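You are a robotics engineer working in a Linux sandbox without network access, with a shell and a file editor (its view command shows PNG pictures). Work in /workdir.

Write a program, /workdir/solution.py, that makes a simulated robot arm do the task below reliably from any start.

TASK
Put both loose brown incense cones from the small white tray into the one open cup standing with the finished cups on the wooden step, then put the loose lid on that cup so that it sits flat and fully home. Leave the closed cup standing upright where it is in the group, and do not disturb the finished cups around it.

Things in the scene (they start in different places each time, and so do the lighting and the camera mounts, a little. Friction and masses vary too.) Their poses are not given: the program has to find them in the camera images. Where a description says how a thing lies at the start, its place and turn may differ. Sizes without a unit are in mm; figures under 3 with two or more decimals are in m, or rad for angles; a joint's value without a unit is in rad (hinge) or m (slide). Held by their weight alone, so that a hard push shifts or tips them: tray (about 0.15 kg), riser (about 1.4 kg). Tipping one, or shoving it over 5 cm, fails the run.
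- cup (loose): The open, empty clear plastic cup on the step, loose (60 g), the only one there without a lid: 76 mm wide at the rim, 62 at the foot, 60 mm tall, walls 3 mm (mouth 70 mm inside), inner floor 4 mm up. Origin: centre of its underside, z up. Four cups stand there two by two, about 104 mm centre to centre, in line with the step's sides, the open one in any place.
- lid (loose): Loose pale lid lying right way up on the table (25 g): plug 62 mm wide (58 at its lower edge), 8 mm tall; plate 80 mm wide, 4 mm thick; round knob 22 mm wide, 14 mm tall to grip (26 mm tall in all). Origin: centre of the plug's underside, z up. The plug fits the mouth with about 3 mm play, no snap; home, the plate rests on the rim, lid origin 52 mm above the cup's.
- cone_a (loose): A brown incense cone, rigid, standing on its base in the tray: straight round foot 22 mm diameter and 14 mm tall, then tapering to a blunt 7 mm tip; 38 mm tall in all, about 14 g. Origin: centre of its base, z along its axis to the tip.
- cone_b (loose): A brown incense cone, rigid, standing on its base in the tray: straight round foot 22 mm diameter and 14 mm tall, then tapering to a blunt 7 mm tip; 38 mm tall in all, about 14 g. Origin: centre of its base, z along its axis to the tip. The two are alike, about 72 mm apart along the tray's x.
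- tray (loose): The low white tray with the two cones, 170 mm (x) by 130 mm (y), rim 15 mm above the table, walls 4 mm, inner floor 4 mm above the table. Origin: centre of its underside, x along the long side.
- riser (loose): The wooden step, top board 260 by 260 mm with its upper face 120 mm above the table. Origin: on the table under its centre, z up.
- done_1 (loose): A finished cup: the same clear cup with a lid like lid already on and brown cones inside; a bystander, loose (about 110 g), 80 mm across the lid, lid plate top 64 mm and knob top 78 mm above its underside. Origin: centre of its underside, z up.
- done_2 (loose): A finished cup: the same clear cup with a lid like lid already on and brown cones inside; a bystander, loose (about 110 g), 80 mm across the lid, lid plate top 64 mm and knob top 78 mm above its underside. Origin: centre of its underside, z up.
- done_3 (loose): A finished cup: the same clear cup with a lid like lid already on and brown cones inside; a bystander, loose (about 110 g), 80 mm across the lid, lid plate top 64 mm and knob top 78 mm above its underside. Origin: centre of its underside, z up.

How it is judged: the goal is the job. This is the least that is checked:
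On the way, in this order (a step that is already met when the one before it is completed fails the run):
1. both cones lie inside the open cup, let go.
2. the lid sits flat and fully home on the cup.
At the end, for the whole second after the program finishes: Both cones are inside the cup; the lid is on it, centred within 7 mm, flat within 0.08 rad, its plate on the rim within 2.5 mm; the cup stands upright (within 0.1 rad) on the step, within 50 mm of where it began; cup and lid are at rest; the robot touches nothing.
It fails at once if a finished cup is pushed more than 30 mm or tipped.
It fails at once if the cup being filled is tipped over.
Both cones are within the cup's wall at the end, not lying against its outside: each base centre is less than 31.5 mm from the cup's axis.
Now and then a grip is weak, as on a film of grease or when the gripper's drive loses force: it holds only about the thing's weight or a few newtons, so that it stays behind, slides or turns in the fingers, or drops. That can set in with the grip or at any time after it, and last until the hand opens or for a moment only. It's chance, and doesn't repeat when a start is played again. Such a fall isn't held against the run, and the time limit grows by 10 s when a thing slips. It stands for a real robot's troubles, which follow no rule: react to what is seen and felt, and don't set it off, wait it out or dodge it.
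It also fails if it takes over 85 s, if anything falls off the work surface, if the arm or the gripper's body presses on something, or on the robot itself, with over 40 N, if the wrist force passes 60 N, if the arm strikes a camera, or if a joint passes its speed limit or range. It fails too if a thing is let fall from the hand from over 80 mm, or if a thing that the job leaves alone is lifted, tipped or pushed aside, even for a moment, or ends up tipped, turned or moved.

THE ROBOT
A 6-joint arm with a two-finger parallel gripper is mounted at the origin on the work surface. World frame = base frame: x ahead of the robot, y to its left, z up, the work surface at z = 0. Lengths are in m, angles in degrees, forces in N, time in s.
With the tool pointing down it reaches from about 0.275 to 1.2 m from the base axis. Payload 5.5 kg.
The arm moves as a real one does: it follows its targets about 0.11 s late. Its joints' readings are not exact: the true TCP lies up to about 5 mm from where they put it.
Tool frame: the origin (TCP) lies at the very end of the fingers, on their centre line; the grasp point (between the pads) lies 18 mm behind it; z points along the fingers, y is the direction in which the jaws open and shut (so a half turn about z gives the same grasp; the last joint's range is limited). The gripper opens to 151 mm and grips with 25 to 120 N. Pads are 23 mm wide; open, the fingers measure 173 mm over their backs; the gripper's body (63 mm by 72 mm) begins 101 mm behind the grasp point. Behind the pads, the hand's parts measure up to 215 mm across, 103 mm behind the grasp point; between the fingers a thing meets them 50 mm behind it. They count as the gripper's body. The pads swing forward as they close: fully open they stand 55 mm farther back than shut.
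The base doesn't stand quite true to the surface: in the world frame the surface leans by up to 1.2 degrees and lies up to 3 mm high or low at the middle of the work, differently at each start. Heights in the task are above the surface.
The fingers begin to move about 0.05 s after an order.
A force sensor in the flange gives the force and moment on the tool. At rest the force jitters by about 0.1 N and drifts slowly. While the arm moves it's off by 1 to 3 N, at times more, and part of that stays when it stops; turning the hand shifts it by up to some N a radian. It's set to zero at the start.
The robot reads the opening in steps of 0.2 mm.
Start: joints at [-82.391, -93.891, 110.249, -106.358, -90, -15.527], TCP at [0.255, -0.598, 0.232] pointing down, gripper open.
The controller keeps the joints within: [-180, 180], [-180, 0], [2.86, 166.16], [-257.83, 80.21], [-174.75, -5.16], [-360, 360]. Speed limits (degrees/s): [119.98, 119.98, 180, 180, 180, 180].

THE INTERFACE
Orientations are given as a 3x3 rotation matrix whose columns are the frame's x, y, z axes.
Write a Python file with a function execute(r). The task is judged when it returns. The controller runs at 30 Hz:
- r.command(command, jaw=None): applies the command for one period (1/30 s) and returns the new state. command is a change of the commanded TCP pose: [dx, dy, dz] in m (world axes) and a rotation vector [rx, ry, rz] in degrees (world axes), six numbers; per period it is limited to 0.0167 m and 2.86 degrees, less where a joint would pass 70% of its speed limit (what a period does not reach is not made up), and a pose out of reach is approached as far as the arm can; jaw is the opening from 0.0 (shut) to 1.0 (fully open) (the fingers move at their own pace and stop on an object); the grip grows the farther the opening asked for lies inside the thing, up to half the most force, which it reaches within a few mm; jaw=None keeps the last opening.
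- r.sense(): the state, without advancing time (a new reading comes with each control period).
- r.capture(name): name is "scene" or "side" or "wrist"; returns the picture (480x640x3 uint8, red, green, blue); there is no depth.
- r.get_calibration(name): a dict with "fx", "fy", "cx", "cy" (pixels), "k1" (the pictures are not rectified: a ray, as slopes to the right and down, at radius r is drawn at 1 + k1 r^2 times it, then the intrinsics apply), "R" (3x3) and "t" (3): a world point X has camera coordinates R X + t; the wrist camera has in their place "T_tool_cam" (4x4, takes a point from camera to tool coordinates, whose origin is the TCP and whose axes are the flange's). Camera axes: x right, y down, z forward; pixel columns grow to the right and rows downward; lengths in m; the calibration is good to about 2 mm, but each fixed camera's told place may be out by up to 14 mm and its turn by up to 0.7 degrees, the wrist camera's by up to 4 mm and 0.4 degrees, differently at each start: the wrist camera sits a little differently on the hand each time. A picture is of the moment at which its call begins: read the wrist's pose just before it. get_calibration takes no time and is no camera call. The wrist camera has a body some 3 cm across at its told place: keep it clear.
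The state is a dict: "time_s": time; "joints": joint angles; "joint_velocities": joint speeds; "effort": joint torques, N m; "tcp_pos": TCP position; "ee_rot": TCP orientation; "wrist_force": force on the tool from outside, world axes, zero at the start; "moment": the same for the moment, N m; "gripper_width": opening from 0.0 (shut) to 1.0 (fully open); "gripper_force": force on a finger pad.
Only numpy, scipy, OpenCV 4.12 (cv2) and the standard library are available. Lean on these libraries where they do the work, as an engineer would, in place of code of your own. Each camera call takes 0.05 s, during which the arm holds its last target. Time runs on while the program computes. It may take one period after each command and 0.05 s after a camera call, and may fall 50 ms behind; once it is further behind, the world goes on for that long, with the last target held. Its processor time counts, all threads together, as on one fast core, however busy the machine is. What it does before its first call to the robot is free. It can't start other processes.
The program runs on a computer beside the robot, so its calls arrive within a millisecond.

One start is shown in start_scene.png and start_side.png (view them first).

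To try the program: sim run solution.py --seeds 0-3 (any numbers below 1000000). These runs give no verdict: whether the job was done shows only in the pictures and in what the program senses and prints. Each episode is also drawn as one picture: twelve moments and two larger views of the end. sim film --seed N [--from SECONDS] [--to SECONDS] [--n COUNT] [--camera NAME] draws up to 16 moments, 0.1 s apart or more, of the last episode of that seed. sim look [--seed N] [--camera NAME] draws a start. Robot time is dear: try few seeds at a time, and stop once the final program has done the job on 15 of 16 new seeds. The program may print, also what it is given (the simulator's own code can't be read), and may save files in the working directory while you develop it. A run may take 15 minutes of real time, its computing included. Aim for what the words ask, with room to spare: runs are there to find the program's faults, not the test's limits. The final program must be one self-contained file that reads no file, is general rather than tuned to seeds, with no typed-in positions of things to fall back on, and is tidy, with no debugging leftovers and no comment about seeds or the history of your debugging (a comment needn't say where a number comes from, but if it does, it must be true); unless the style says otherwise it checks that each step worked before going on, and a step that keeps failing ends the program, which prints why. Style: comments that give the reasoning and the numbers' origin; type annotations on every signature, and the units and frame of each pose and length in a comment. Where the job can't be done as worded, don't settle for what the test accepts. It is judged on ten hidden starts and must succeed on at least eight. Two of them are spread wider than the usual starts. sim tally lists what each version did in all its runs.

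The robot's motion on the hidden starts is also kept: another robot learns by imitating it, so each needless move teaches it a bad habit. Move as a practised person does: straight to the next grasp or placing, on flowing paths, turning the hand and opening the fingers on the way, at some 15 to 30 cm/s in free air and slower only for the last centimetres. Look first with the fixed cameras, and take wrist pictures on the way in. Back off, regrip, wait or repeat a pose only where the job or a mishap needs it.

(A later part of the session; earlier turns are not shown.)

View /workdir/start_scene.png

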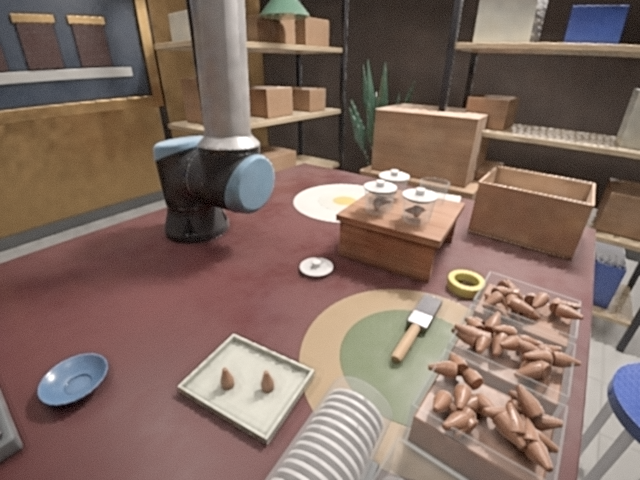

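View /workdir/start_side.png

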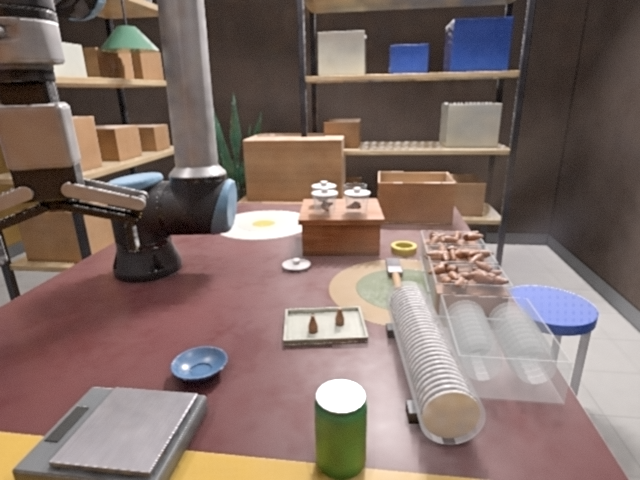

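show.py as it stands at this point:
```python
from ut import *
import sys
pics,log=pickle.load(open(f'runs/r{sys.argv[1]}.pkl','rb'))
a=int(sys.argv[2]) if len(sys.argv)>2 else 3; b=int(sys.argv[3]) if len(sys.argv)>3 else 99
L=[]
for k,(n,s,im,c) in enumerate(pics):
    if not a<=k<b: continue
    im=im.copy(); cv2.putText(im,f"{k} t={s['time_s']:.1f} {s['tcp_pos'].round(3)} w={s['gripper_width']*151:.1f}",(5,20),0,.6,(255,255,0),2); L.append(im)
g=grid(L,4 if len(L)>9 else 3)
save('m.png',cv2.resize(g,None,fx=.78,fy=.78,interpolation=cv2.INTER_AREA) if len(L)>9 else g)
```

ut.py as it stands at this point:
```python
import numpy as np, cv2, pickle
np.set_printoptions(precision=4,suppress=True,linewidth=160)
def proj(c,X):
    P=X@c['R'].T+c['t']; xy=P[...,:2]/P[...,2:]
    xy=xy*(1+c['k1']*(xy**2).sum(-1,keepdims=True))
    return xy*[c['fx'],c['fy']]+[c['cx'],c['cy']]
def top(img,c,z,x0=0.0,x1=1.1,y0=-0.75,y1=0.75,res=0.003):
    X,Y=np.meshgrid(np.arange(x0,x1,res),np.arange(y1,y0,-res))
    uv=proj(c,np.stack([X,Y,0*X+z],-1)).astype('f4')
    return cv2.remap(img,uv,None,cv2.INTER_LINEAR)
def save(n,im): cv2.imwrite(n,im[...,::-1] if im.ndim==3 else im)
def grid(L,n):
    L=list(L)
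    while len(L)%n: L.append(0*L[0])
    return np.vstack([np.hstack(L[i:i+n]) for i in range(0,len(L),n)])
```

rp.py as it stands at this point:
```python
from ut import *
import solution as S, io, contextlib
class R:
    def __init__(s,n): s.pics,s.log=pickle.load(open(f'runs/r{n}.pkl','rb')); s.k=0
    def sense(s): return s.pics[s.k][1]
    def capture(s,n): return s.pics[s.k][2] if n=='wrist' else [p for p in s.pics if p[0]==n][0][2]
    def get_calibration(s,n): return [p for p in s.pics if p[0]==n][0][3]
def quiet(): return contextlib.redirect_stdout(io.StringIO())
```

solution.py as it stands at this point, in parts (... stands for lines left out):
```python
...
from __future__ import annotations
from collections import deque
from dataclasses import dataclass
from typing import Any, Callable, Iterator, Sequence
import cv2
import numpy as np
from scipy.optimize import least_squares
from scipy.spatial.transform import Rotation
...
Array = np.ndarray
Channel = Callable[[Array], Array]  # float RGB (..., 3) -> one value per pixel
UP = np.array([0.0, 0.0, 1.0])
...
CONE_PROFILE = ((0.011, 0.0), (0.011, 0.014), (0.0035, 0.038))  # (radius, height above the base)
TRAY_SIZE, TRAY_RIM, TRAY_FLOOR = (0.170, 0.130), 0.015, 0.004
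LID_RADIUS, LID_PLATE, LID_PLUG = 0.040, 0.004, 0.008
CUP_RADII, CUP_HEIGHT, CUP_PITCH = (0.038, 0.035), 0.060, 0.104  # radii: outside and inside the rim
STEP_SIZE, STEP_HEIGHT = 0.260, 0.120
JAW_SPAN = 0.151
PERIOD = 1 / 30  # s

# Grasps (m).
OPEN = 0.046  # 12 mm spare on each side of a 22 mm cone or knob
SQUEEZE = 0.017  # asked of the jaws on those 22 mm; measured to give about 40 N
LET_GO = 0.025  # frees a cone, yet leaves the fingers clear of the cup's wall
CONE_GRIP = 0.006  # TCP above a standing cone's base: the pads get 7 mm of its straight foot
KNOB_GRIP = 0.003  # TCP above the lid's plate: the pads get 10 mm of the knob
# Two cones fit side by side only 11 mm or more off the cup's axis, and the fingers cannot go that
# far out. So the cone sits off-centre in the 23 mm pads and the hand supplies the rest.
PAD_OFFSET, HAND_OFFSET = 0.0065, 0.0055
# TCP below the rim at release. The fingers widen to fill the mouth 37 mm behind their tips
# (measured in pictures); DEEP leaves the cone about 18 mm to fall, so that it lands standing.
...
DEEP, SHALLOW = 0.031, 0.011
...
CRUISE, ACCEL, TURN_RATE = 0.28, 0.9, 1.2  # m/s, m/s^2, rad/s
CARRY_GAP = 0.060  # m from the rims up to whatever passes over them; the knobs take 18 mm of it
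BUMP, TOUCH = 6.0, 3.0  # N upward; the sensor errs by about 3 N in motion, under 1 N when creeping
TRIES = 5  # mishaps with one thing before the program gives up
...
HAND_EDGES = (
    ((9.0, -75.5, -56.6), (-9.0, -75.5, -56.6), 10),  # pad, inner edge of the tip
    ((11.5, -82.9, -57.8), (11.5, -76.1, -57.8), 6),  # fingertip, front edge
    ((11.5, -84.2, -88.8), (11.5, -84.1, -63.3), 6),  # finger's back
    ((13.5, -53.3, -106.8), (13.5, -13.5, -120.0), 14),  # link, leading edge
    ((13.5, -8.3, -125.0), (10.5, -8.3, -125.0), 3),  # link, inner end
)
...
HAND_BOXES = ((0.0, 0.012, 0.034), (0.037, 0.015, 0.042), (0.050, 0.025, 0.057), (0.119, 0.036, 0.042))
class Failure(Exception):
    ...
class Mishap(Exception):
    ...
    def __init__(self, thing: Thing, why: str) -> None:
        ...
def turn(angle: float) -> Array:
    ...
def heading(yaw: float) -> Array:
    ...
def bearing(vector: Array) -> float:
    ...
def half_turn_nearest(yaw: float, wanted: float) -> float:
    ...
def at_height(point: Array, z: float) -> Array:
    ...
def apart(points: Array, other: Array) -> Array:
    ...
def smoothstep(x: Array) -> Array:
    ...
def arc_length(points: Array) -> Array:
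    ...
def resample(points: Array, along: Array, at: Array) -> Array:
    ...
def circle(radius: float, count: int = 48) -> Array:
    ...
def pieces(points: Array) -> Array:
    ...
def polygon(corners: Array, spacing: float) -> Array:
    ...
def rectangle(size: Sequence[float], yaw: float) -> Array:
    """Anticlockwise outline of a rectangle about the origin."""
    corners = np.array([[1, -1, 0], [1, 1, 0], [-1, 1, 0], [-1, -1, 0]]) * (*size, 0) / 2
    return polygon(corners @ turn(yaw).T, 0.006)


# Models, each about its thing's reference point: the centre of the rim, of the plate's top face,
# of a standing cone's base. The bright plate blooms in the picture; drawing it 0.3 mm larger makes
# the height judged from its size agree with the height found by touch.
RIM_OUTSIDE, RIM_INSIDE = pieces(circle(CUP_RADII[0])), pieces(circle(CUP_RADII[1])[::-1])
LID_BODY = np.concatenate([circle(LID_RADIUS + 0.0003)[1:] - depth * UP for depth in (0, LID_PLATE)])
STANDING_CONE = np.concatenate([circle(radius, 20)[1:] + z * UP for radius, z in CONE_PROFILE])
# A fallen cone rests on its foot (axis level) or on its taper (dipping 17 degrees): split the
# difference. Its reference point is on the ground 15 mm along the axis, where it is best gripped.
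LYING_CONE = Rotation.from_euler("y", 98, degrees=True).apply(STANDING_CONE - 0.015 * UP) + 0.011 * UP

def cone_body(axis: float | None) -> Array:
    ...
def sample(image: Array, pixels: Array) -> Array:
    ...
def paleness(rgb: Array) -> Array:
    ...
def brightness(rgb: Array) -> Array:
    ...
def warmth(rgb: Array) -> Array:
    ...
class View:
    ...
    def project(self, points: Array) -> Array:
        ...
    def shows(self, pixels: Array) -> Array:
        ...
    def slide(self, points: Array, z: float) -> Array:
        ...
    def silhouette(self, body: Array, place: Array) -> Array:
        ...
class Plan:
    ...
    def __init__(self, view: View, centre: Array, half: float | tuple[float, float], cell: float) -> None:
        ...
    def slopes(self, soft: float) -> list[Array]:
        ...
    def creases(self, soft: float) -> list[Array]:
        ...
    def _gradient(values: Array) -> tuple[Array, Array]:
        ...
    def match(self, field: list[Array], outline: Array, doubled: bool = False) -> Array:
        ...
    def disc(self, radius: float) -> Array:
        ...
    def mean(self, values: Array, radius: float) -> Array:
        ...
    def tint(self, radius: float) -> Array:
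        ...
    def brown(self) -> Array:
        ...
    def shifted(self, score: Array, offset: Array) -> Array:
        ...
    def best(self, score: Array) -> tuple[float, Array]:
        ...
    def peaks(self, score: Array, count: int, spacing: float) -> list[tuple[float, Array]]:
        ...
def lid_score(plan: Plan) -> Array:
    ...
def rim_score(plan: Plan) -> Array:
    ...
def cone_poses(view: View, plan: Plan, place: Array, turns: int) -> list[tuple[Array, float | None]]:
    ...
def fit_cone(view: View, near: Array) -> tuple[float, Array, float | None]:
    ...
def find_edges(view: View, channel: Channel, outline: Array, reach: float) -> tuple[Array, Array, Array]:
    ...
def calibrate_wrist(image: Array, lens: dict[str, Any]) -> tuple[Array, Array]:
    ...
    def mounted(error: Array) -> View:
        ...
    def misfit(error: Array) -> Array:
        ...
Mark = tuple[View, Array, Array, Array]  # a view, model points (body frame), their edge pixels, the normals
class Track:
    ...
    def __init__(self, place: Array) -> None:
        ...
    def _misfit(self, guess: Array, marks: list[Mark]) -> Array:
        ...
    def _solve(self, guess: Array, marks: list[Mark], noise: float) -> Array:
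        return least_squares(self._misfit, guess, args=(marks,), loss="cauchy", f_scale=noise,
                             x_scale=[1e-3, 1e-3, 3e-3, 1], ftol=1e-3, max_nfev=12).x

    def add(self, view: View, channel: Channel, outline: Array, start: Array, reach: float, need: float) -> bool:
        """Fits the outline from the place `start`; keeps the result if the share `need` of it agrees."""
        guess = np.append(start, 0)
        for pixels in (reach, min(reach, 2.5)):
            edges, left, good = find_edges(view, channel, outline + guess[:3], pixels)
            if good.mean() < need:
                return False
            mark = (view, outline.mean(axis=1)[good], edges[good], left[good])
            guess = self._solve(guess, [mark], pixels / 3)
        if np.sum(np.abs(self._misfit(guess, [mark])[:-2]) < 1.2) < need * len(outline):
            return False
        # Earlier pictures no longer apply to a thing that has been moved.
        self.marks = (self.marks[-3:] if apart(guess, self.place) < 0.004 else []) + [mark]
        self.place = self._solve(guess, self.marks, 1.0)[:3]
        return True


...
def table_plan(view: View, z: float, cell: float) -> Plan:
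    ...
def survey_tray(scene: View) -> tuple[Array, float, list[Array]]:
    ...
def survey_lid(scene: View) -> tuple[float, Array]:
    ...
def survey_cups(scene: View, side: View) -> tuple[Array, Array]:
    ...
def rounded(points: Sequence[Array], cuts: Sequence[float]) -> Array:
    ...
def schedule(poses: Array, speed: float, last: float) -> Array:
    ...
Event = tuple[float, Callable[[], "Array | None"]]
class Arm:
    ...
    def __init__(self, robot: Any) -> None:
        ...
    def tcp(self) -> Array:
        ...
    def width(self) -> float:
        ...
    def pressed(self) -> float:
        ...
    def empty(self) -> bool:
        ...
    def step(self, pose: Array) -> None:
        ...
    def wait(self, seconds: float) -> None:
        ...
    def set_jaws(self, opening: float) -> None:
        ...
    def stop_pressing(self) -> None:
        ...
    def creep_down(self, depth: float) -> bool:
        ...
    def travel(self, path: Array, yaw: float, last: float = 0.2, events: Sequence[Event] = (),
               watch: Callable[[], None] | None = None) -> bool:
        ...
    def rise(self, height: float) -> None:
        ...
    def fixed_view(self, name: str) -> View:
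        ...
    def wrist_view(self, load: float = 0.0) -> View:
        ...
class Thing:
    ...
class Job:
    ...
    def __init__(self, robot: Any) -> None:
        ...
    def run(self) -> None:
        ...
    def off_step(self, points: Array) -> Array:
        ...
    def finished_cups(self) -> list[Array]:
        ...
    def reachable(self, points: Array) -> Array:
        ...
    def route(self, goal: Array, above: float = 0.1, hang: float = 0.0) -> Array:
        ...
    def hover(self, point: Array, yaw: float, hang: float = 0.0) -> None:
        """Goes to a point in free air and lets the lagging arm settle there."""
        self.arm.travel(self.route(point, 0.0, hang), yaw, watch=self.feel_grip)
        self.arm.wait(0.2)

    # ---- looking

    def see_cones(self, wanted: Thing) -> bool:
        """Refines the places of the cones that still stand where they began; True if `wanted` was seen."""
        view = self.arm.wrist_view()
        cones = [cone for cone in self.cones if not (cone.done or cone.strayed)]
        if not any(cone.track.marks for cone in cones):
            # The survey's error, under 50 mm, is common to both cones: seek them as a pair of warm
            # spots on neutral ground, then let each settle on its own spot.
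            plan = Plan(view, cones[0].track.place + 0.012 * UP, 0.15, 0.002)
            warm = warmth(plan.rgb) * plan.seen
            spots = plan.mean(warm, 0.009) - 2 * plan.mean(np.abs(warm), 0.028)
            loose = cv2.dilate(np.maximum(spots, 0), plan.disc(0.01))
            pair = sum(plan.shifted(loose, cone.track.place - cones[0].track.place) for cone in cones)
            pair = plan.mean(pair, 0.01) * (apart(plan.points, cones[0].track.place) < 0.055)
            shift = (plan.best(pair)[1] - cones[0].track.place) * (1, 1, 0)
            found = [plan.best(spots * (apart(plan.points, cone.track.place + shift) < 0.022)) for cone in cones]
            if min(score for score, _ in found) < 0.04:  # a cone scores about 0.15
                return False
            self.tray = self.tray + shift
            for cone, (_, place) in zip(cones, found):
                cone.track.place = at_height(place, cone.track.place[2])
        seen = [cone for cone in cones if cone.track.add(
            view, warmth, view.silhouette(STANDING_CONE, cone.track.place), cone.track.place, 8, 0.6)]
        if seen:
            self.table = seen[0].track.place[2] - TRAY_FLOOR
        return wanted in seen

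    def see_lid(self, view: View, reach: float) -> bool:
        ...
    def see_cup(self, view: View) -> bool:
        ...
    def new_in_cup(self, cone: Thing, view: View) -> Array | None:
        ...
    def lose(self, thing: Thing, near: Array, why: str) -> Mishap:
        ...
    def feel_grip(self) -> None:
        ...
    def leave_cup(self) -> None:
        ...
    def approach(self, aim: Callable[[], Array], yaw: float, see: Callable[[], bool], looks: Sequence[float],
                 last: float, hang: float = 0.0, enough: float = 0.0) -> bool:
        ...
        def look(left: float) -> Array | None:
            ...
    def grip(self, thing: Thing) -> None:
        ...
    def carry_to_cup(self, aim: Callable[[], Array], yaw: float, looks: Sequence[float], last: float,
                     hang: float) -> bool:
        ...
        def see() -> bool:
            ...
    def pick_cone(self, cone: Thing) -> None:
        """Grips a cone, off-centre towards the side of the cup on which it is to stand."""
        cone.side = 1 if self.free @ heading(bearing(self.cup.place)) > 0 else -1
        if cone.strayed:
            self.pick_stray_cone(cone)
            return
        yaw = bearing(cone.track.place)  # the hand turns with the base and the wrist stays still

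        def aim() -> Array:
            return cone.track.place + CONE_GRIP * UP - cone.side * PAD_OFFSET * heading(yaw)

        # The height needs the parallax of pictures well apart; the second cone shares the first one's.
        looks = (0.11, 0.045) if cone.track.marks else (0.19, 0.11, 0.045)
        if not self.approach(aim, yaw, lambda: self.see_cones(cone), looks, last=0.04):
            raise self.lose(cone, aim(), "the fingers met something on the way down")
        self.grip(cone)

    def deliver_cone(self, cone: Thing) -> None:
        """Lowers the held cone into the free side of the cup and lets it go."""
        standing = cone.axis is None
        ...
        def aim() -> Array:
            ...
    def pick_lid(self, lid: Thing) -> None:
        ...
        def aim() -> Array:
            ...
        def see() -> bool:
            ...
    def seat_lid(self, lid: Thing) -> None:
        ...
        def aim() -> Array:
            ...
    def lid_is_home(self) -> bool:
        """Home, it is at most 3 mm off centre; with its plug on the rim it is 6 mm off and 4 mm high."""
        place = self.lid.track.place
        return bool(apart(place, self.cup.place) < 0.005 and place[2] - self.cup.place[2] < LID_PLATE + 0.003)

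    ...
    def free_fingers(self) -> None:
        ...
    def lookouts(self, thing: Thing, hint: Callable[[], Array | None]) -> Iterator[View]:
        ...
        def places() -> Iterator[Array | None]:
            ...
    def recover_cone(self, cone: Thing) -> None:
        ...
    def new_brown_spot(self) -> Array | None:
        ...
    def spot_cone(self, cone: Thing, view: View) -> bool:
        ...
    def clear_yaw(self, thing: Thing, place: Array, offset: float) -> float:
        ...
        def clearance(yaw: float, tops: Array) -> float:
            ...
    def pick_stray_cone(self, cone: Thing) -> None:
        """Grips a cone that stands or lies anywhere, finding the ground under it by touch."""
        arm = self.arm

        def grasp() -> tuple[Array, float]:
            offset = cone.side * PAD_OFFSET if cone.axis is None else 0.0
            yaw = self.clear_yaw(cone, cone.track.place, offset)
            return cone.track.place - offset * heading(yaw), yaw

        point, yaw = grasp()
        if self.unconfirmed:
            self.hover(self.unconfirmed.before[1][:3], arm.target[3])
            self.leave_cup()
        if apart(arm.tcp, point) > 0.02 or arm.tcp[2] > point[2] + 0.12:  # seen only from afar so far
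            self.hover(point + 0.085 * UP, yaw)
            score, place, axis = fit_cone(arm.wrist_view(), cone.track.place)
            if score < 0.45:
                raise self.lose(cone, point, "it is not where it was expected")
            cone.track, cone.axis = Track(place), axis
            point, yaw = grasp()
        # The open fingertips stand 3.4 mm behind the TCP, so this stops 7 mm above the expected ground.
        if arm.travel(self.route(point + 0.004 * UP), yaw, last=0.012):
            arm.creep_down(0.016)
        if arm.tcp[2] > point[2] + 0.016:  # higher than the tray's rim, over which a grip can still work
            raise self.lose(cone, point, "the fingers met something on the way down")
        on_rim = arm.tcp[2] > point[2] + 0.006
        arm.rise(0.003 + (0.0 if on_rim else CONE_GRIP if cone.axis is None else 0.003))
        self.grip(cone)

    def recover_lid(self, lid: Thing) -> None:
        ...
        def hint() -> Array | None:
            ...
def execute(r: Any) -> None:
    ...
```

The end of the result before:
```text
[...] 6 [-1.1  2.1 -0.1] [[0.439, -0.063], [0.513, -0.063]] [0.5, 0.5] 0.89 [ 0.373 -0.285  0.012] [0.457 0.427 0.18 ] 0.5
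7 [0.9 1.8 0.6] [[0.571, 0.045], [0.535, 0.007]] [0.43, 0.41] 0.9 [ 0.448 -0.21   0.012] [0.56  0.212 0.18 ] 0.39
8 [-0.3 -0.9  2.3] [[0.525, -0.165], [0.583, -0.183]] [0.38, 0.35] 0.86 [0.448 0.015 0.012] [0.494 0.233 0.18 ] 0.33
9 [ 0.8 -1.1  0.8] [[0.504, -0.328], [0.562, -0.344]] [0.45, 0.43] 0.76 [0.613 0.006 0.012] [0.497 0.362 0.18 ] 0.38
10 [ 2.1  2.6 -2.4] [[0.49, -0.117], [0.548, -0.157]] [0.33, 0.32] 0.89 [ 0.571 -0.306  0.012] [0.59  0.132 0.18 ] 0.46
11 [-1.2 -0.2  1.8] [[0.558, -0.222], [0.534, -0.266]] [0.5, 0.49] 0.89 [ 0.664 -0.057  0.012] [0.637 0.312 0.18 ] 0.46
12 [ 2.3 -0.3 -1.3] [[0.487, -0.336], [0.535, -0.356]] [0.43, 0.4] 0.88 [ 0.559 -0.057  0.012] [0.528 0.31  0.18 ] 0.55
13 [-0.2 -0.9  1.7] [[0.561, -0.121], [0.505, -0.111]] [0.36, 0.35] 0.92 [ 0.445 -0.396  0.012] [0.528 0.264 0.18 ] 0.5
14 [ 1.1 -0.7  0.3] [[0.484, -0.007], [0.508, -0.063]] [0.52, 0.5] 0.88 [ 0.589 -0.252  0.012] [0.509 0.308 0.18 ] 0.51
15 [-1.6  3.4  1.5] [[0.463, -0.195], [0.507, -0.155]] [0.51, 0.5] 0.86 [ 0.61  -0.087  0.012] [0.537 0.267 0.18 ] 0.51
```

```bash
cd /workdir; sed -i 's/if apart(guess, self.place) < 0.004 else/if apart(guess, self.place) < 0.007 else/; s/ftol=1e-3, max_nfev=12/ftol=1e-3, max_nfev=20/' solution.py; echo '{"v":1}' > cfg.json; sim run dev.py --seeds 9-12 | cut -c1-200
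```

```text
seed 9: ran (23.9 s, 0.17 s of it while the program computed)
  peaks (forces smoothed over 0.04 s; joint_speed as a share of its limit): {'wrist_N': 8.77, 'joint_speed': 0.27}
  printed:
      add warmth True [ 513.7 -335.9    1.8] 1
      add warmth True [ 570.9 -353.4    2. ] 1
      add warmth True [ 514.2 -336.9    5.5] 2
      add warmth True [ 570.9 -353.6    2.3] 2
      add paleness True [507.7 376.9 175.9] 1
      add paleness True [507.9 377.4 175.3] 2
      new_in_cup 0.39
      add warmth True [ 571.1 -354.5    6.7] 3
      add warmth True [ 571.2 -354.4    6.2] 4
      add paleness True [508.  377.3 176. ] 3
      new_in_cup 0.43
      add paleness True [624.1  -4.4  12.8] 1
      add paleness True [624.3  -3.8  13.5] 2
      add paleness True [507.9 377.  176.4] 4
      creep True -0.8
      add paleness True [507.3 376.  181.9] 1
      home? off 1.2 dz 1.5
    Done: both cones were seen in the cup and the lid is home.
    rec 13
seed 10: ran (19.87 s, 0.16 s of it while the program computed)
  peaks (forces smoothed over 0.04 s; joint_speed as a share of its limit): {'wrist_N': 8.81, 'joint_speed': 0.25}
  printed:
      add warmth True [ 547.4 -171.7    2.5] 1
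      add warmth True [ 489.6 -131.8    3.3] 1
      add warmth True [ 547.5 -172.     2.9] 2
      add warmth False [ 489.6 -131.8    3.3] 1
      add warmth True [ 547.5 -172.     2.4] 3
      add warmth False [ 489.6 -131.8    3.3] 1
      add paleness True [614.7  75.9 181.4] 1
      add paleness True [614.8  76.  181.2] 2
      new_in_cup 0.44
      add warmth True [ 490.8 -133.9    6.9] 2
      add warmth True [ 490.9 -133.8    6.4] 3
      add paleness True [614.9  75.9 181.2] 3
      new_in_cup 0.60
      add paleness True [ 567.7 -320.2   13.6] 1
      add paleness True [ 567.5 -320.3   13.2] 2
      add paleness True [614.7  75.9 181.1] 4
      creep True 0.8
      add paleness True [614.   75.6 185.6] 1
      home? off 0.8 dz 0.5
    Done: both cones were seen in the cup and the lid is home.
    rec 11
seed 11: ran (42.71 s, 0.09 s of it while the program computed)
  peaks (forces smoothed over 0.04 s; joint_speed as a share of its limit): {'wrist_N': 13.86, 'joint_speed': 0.26}
  printed:
      add warmth True [ 491.7 -328.6    1.6] 1
      add warmth True [ 540.4 -349.8    1.9] 1
      add warmth True [ 492.1 -329.     0.3] 2
      add warmth True [ 540.9 -351.1    2.2] 2
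      add warmth True [ 492.5 -331.     4.5] 3
      add warmth True [ 540.8 -352.4    5.2] 3
      add paleness True [539.2 333.9 175. ] 1
      add paleness True [539.4 334.2 174.5] 2
      new_in_cup 0.27
      add warmth True [ 541.3 -354.     9.3] 4
      add warmth True [ 541.6 -354.4    8. ] 4
      add paleness True [539.4 334.6 174.3] 3
      new_in_cup 0.36
      add paleness True [567.6 -51.   15.4] 1
      add paleness True [567.8 -50.1  14.8] 2
      add paleness True [539.1 334.3 173.2] 4
      add paleness True [538.1 332.4 181.5] 1
      home? off 2.2 dz 4.2
    21.7 s, lid: it does not sit flat on the cup
      add paleness True [538.  332.3 179.5] 2
      add paleness True [539.4 332.9 173.8] 4
      creep True 2.0
      add paleness True [540.4 332.2 181.4] 1
      home? off 1.2 dz 3.5
    26.6 s, lid: it does not sit flat on the cup
      add paleness True [540.4 332.2 179.8] 2
      add paleness True [539.4 332.7 173.8] 4
      creep True 1.7
      add paleness True [540.1 331.8 181.5] 1
      home? off 1.1 dz 3.6
    31.5 s, lid: it does not sit flat on the cup
      add paleness True [540.  331.7 179. ] 2
      add paleness True [539.5 332.6 173.9] 4
      creep True 2.5
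      add paleness True [540.3 331.9 181.3] 1
      home? off 1.1 dz 3.5
    36.5 s, lid: it does not sit flat on the cup
      add paleness True [540.4 331.8 179.8] 2
      add paleness True [539.4 332.6 173.7] 4
      creep True 1.6
      add paleness True [540.2 331.8 181.4] 1
      home? off 1.1 dz 3.8
    41.4 s, lid: it does not sit flat on the cup
    Stopped: 5 tries went wrong, the last with lid: it does not sit flat on the cup.
    rec 14
seed 12: ran (22.55 s, 0.2 s of it while the program computed)
  peaks (forces smoothed over 0.04 s; joint_speed as a share of its limit): {'wrist_N': 9.74, 'joint_speed': 0.23}
  printed:
      add warmth True [ 529.5 -267.7    4.1] 1
      add warmth True [ 554.4 -224.1    4.8] 1
      add warmth True [ 529.6 -269.8    8.1] 2
      add warmth True [ 554.2 -225.1    6.9] 2
      add warmth True [ 529.5 -269.6    7.8] 3
      add warmth True [ 554.2 -224.8    6.3] 3
      add paleness True [635.9 329.9 179.5] 1
      add paleness True [636.1 329.8 179.9] 2
      new_in_cup 0.21
      add warmth True [ 554.7 -225.8    9. ] 4
      add warmth True [ 554.8 -225.8    8.9] 4
      add paleness True [636.3 329.8 180.1] 3
      new_in_cup 0.26
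      add paleness True [659.3 -56.6  17.8] 1
      add paleness True [659.5 -56.4  18.2] 2
      add paleness True [636.1 329.8 179.9] 4
      creep True 0.9
      add paleness True [636.2 329.  185.9] 1
      home? off 0.8 dz 1.9
    Done: both cones were seen in the cup and the lid is home.
    rec 12
seed 9 drawn, picture: /workdir/pics/film_32_9.png
seed 10 drawn, picture: /workdir/pics/film_32_10.png
seed 11 drawn, picture: /workdir/pics/film_32_11.png
seed 12 drawn, picture: /workdir/pics/film_32_12.png
4 run
```

```bash
cd /workdir; python3 show.py 14 6 22; cat > t6.py <<'E'
from rp import *
for n in (0,2,3,4,5,11,12,13,14):
    r=R(n)
    with quiet():
        j=S.Job(r); cups=[k for k,p in enumerate(r.pics) if k>5 and p[1]['tcp_pos'][2]>.21 and p[1]['gripper_width']*151<23][:5]
        for r.k in cups: j.see_cup(j.arm.wrist_view(.024))
    out=[]
    for r.k in (cups[1],len(r.pics)-1):
        v=j.arm.wrist_view(); o=[]
        for c in [j.cup.place]+j.finished_cups():
            j.lid.track=S.Track(c+.004*S.UP)
            o.append(round(float(j.lid.track.place[2]-j.cup.place[2])*1e3-4,1) if j.see_lid(v,.02) else None)
        out.append(o)
    fz=np.array([s['wrist_force'][2] for c,_,s in r.log]); z=np.array([s['tcp_pos'][2] for c,_,s in r.log]); k=np.flatnonzero((fz>4.5)&(z>.17)&(z<.2))
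    print(n,'rim %.1f'%(j.cup.place[2]*1e3),out,'contact',((z[k[:1]]-j.cup.place[2])*1e3).round(1),fz[k].round(0)[:6])
E
python3 t6.py
```

View /workdir/m.png

```text
0 rim 186.4 [[None, 0.8, 23.3, 0.7], [1.8, None, 5.3, 1.4]] contact [9.8] [14. 17. 11.]
2 rim 181.7 [[None, -3.3, None, None], [0.4, -1.8, None, None]] contact [8.] [ 6. 13.  9.]
3 rim 177.5 [[None, None, None, -5.9], [1.2, 3.5, 0.4, None]] contact [8.8] [ 8. 15. 10.]
4 rim 184.7 [[None, -2.6, 1.3, 1.1], [1.1, None, -0.3, 2.2]] contact [9.7] [ 7. 13.  9.]
5 rim 181.2 [[None, None, None, None], [0.3, None, None, None]] contact [10.2] [ 5. 17. 10.]
11 rim 181.1 [[None, 5.7, None, None], [0.5, 0.9, None, None]] contact [10.3] [ 7. 11.  6.]
12 rim 179.9 [[None, 2.2, None, 0.0], [1.9, None, None, None]] contact [10.3] [ 5. 10.  6.]
13 rim 176.4 [[None, None, None, None], [1.5, None, None, None]] contact [11.8] [11.  6.]
14 rim 173.8 [[None, None, None, None], [3.6, None, None, None]] contact [12.2] [17. 18. 11. 13.  5.  5.]
```

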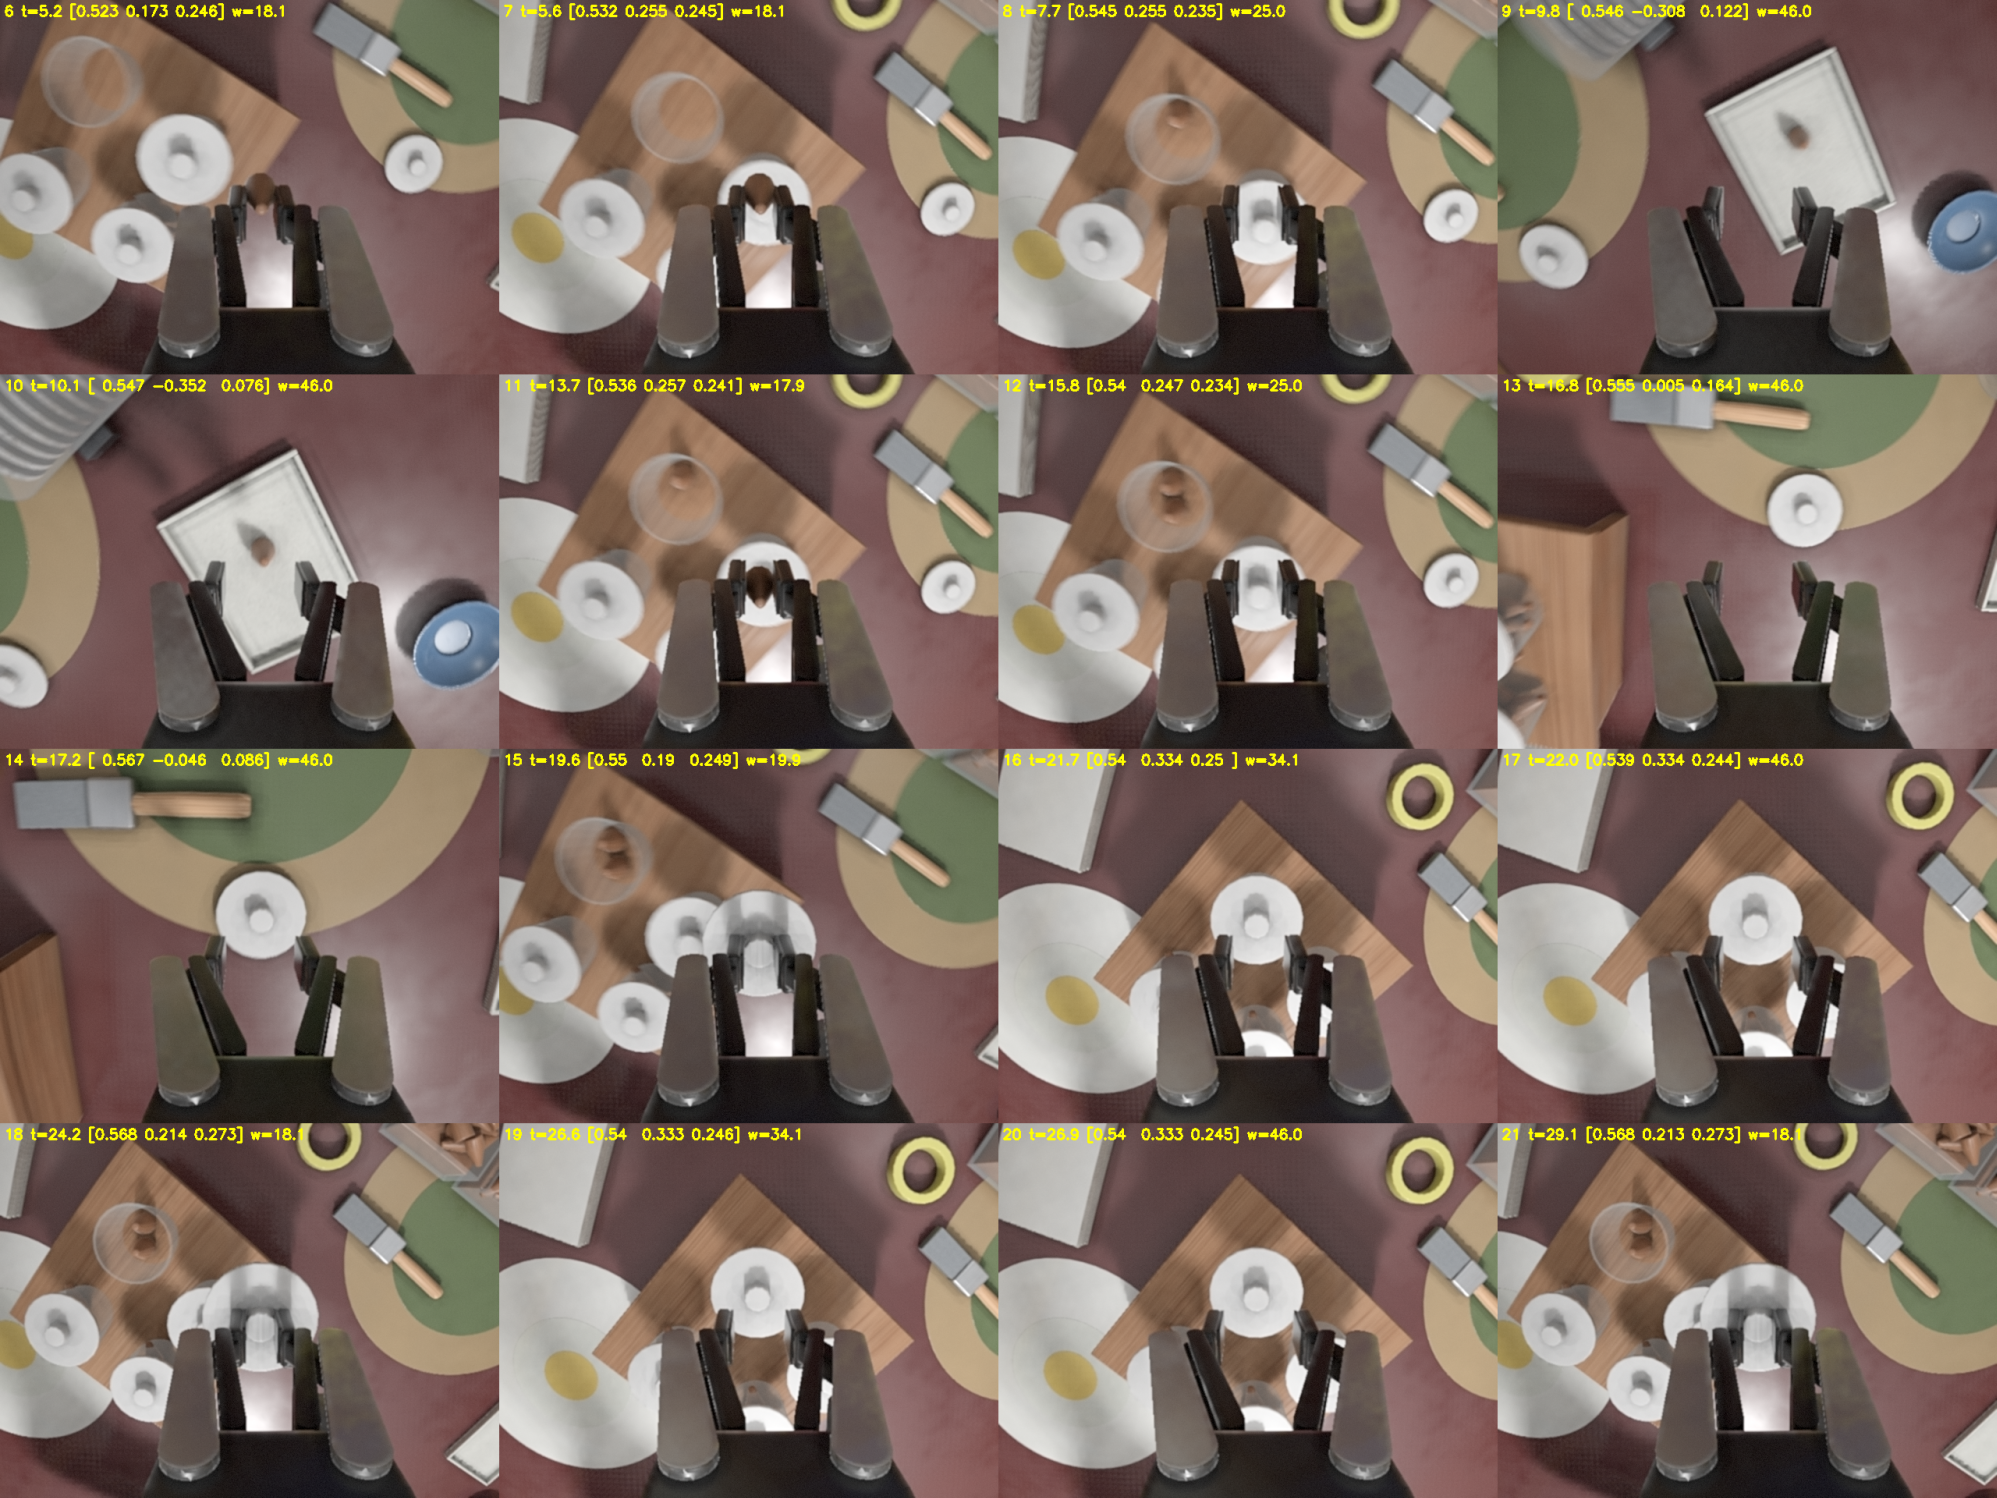

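```bash
cd /workdir; python3 - <<'E'
s=open('solution.py').read()
def rep(a,b):
    global s
    assert s.count(a)==1,a; s=s.replace(a,b)
rep('''# of a standing cone's base. The bright plate blooms in the picture; drawing it 0.3 mm larger makes
# the height judged from its size agree with the height found by touch.
RIM_OUTSIDE, RIM_INSIDE = pieces(circle(CUP_RADII[0])), pieces(circle(CUP_RADII[1])[::-1])''','''# of a standing cone's base. The bright plate blooms in the picture and the faint rim shrinks; drawn
# 0.3 mm larger and 0.2 mm smaller, the heights judged from their size agree with those found by touch.
RIM_OUTSIDE, RIM_INSIDE = pieces(circle(CUP_RADII[0] - 0.0002)), pieces(circle(CUP_RADII[1] - 0.0002)[::-1])''')
rep('''        """Home, it is at most 3 mm off centre; with its plug on the rim it is 6 mm off and 4 mm high."""
        place = self.lid.track.place
        return bool(apart(place, self.cup.place) < 0.005 and place[2] - self.cup.place[2] < LID_PLATE + 0.003)''','''        """Home, it is at most 3 mm off centre; with its plug on the rim it is at least 6 mm off.

        The height, good to about 3 mm at worst, tells of a lid that a cone holds up.
        """
        place = self.lid.track.place
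        return bool(apart(place, self.cup.place) < 0.005 and place[2] - self.cup.place[2] < LID_PLATE + 0.0045)''')
rep("CONE_GRIP = 0.006  # TCP above a standing cone's base: the pads get 7 mm","CONE_GRIP = 0.0055  # TCP above a standing cone's base: the pads get about 8 mm")
a=s.index("        if not any(cone.track.marks for cone in cones):"); b=s.index("        seen = [cone for cone in cones if cone.track.add(")
s=s[:a]+'''        if not all(cone.track.marks for cone in cones):
            self.acquire_cones(view, cones)
'''+s[b:]
rep('''    def see_cones(self, wanted''','''    def acquire_cones(self, view: View, cones: list[Thing]) -> None:
        """Moves the surveyed places of cones onto the warm spots on neutral ground that a picture shows."""
        first = cones[0].track.place
        plan = Plan(view, first + 0.012 * UP, 0.15, 0.002)
        warm = warmth(plan.rgb) * plan.seen
        spots = plan.mean(warm, 0.009) - 2 * plan.mean(np.abs(warm), 0.028)  # about 0.2 on a cone
        if not any(cone.track.marks for cone in cones):
            # The survey's error, under 55 mm, is common to the tray and both cones: seek the pair.
            # Should only one be in view, the smaller shift decides which it is.
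            loose = cv2.dilate(np.maximum(spots, 0), plan.disc(0.01))
            pair = plan.mean(sum(plan.shifted(loose, cone.track.place - first) for cone in cones), 0.01)
            distance = apart(plan.points, first)
            score, place = plan.best((pair - 0.3 * distance) * (distance < 0.055))
            if score > 0.06:
                shift = (place - first) * (1, 1, 0)
                self.tray = self.tray + shift
                for cone in cones:
                    cone.track.place = cone.track.place + shift
        for cone in cones:
            score, place = plan.best(spots * (apart(plan.points, cone.track.place) < 0.025))
            if score > 0.06 and not cone.track.marks:
                cone.track.place = at_height(place, cone.track.place[2])

    def see_cones(self, wanted''')
rep('''            raise self.lose(cone, aim(), "the fingers met something on the way down")
        self.grip(cone)

    def deliver''','''            raise self.lose(cone, aim(), "the fingers met something on the way down")
        if len(cone.track.marks) < 2 and self.arm.creep_down(0.02):  # no parallax: feel for the floor instead
            self.arm.rise(TIP_SETBACK + CONE_GRIP)
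        self.grip(cone)

    def deliver''')
rep('''SQUEEZE = 0.017''','''TIP_SETBACK = 0.003  # the pads swing on an arc: at OPEN their tips stand this far behind the TCP
SQUEEZE = 0.017''')
rep('''        # The open fingertips stand 3.4 mm behind the TCP, so this stops 7 mm above the expected ground.
        if arm.travel(self.route(point + 0.004 * UP), yaw, last=0.012):''','''        if arm.travel(self.route(point + (0.007 - TIP_SETBACK) * UP), yaw, last=0.012):  # tips 7 mm up''')
rep("arm.rise(0.003 + (0.0 if","arm.rise(TIP_SETBACK + (0.0 if")
open('solution.py','w').write(s)
E
cat > prof.py <<'E'
from ut import *
import sys
ims=[]
for n in sys.argv[1:]:
    pics,log=pickle.load(open(f'runs/r{n}.pkl','rb'))
    t=np.array([s['time_s'] for c,j,s in log]);P=np.array([s['tcp_pos'] for c,j,s in log]);F=np.array([s['wrist_force'][2] for c,j,s in log])
    v=np.linalg.norm(np.diff(P,axis=0),axis=1)/np.diff(t)
    im=np.full((330,1900,3),255,'u1'); k=1300/t[-1]
    cv2.polylines(im,[np.c_[t[1:]*k,310-v*900].astype(int)],0,(0,0,200),1,cv2.LINE_AA)
    cv2.polylines(im,[np.c_[t*k,310-F*6].astype(int)],0,(200,0,0),1,cv2.LINE_AA)
    for p in pics: cv2.circle(im,(int(p[1]['time_s']*k),10),3,(0,150,0),-1)
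    cv2.polylines(im,[np.c_[1650+P[:,1]*550,310-P[:,2]*550].astype(int)],0,(0,0,0),1,cv2.LINE_AA)
    ims.append(im)
save('m.png',np.vstack(ims))
E
python3 prof.py 11 12 13
```

View /workdir/m.png

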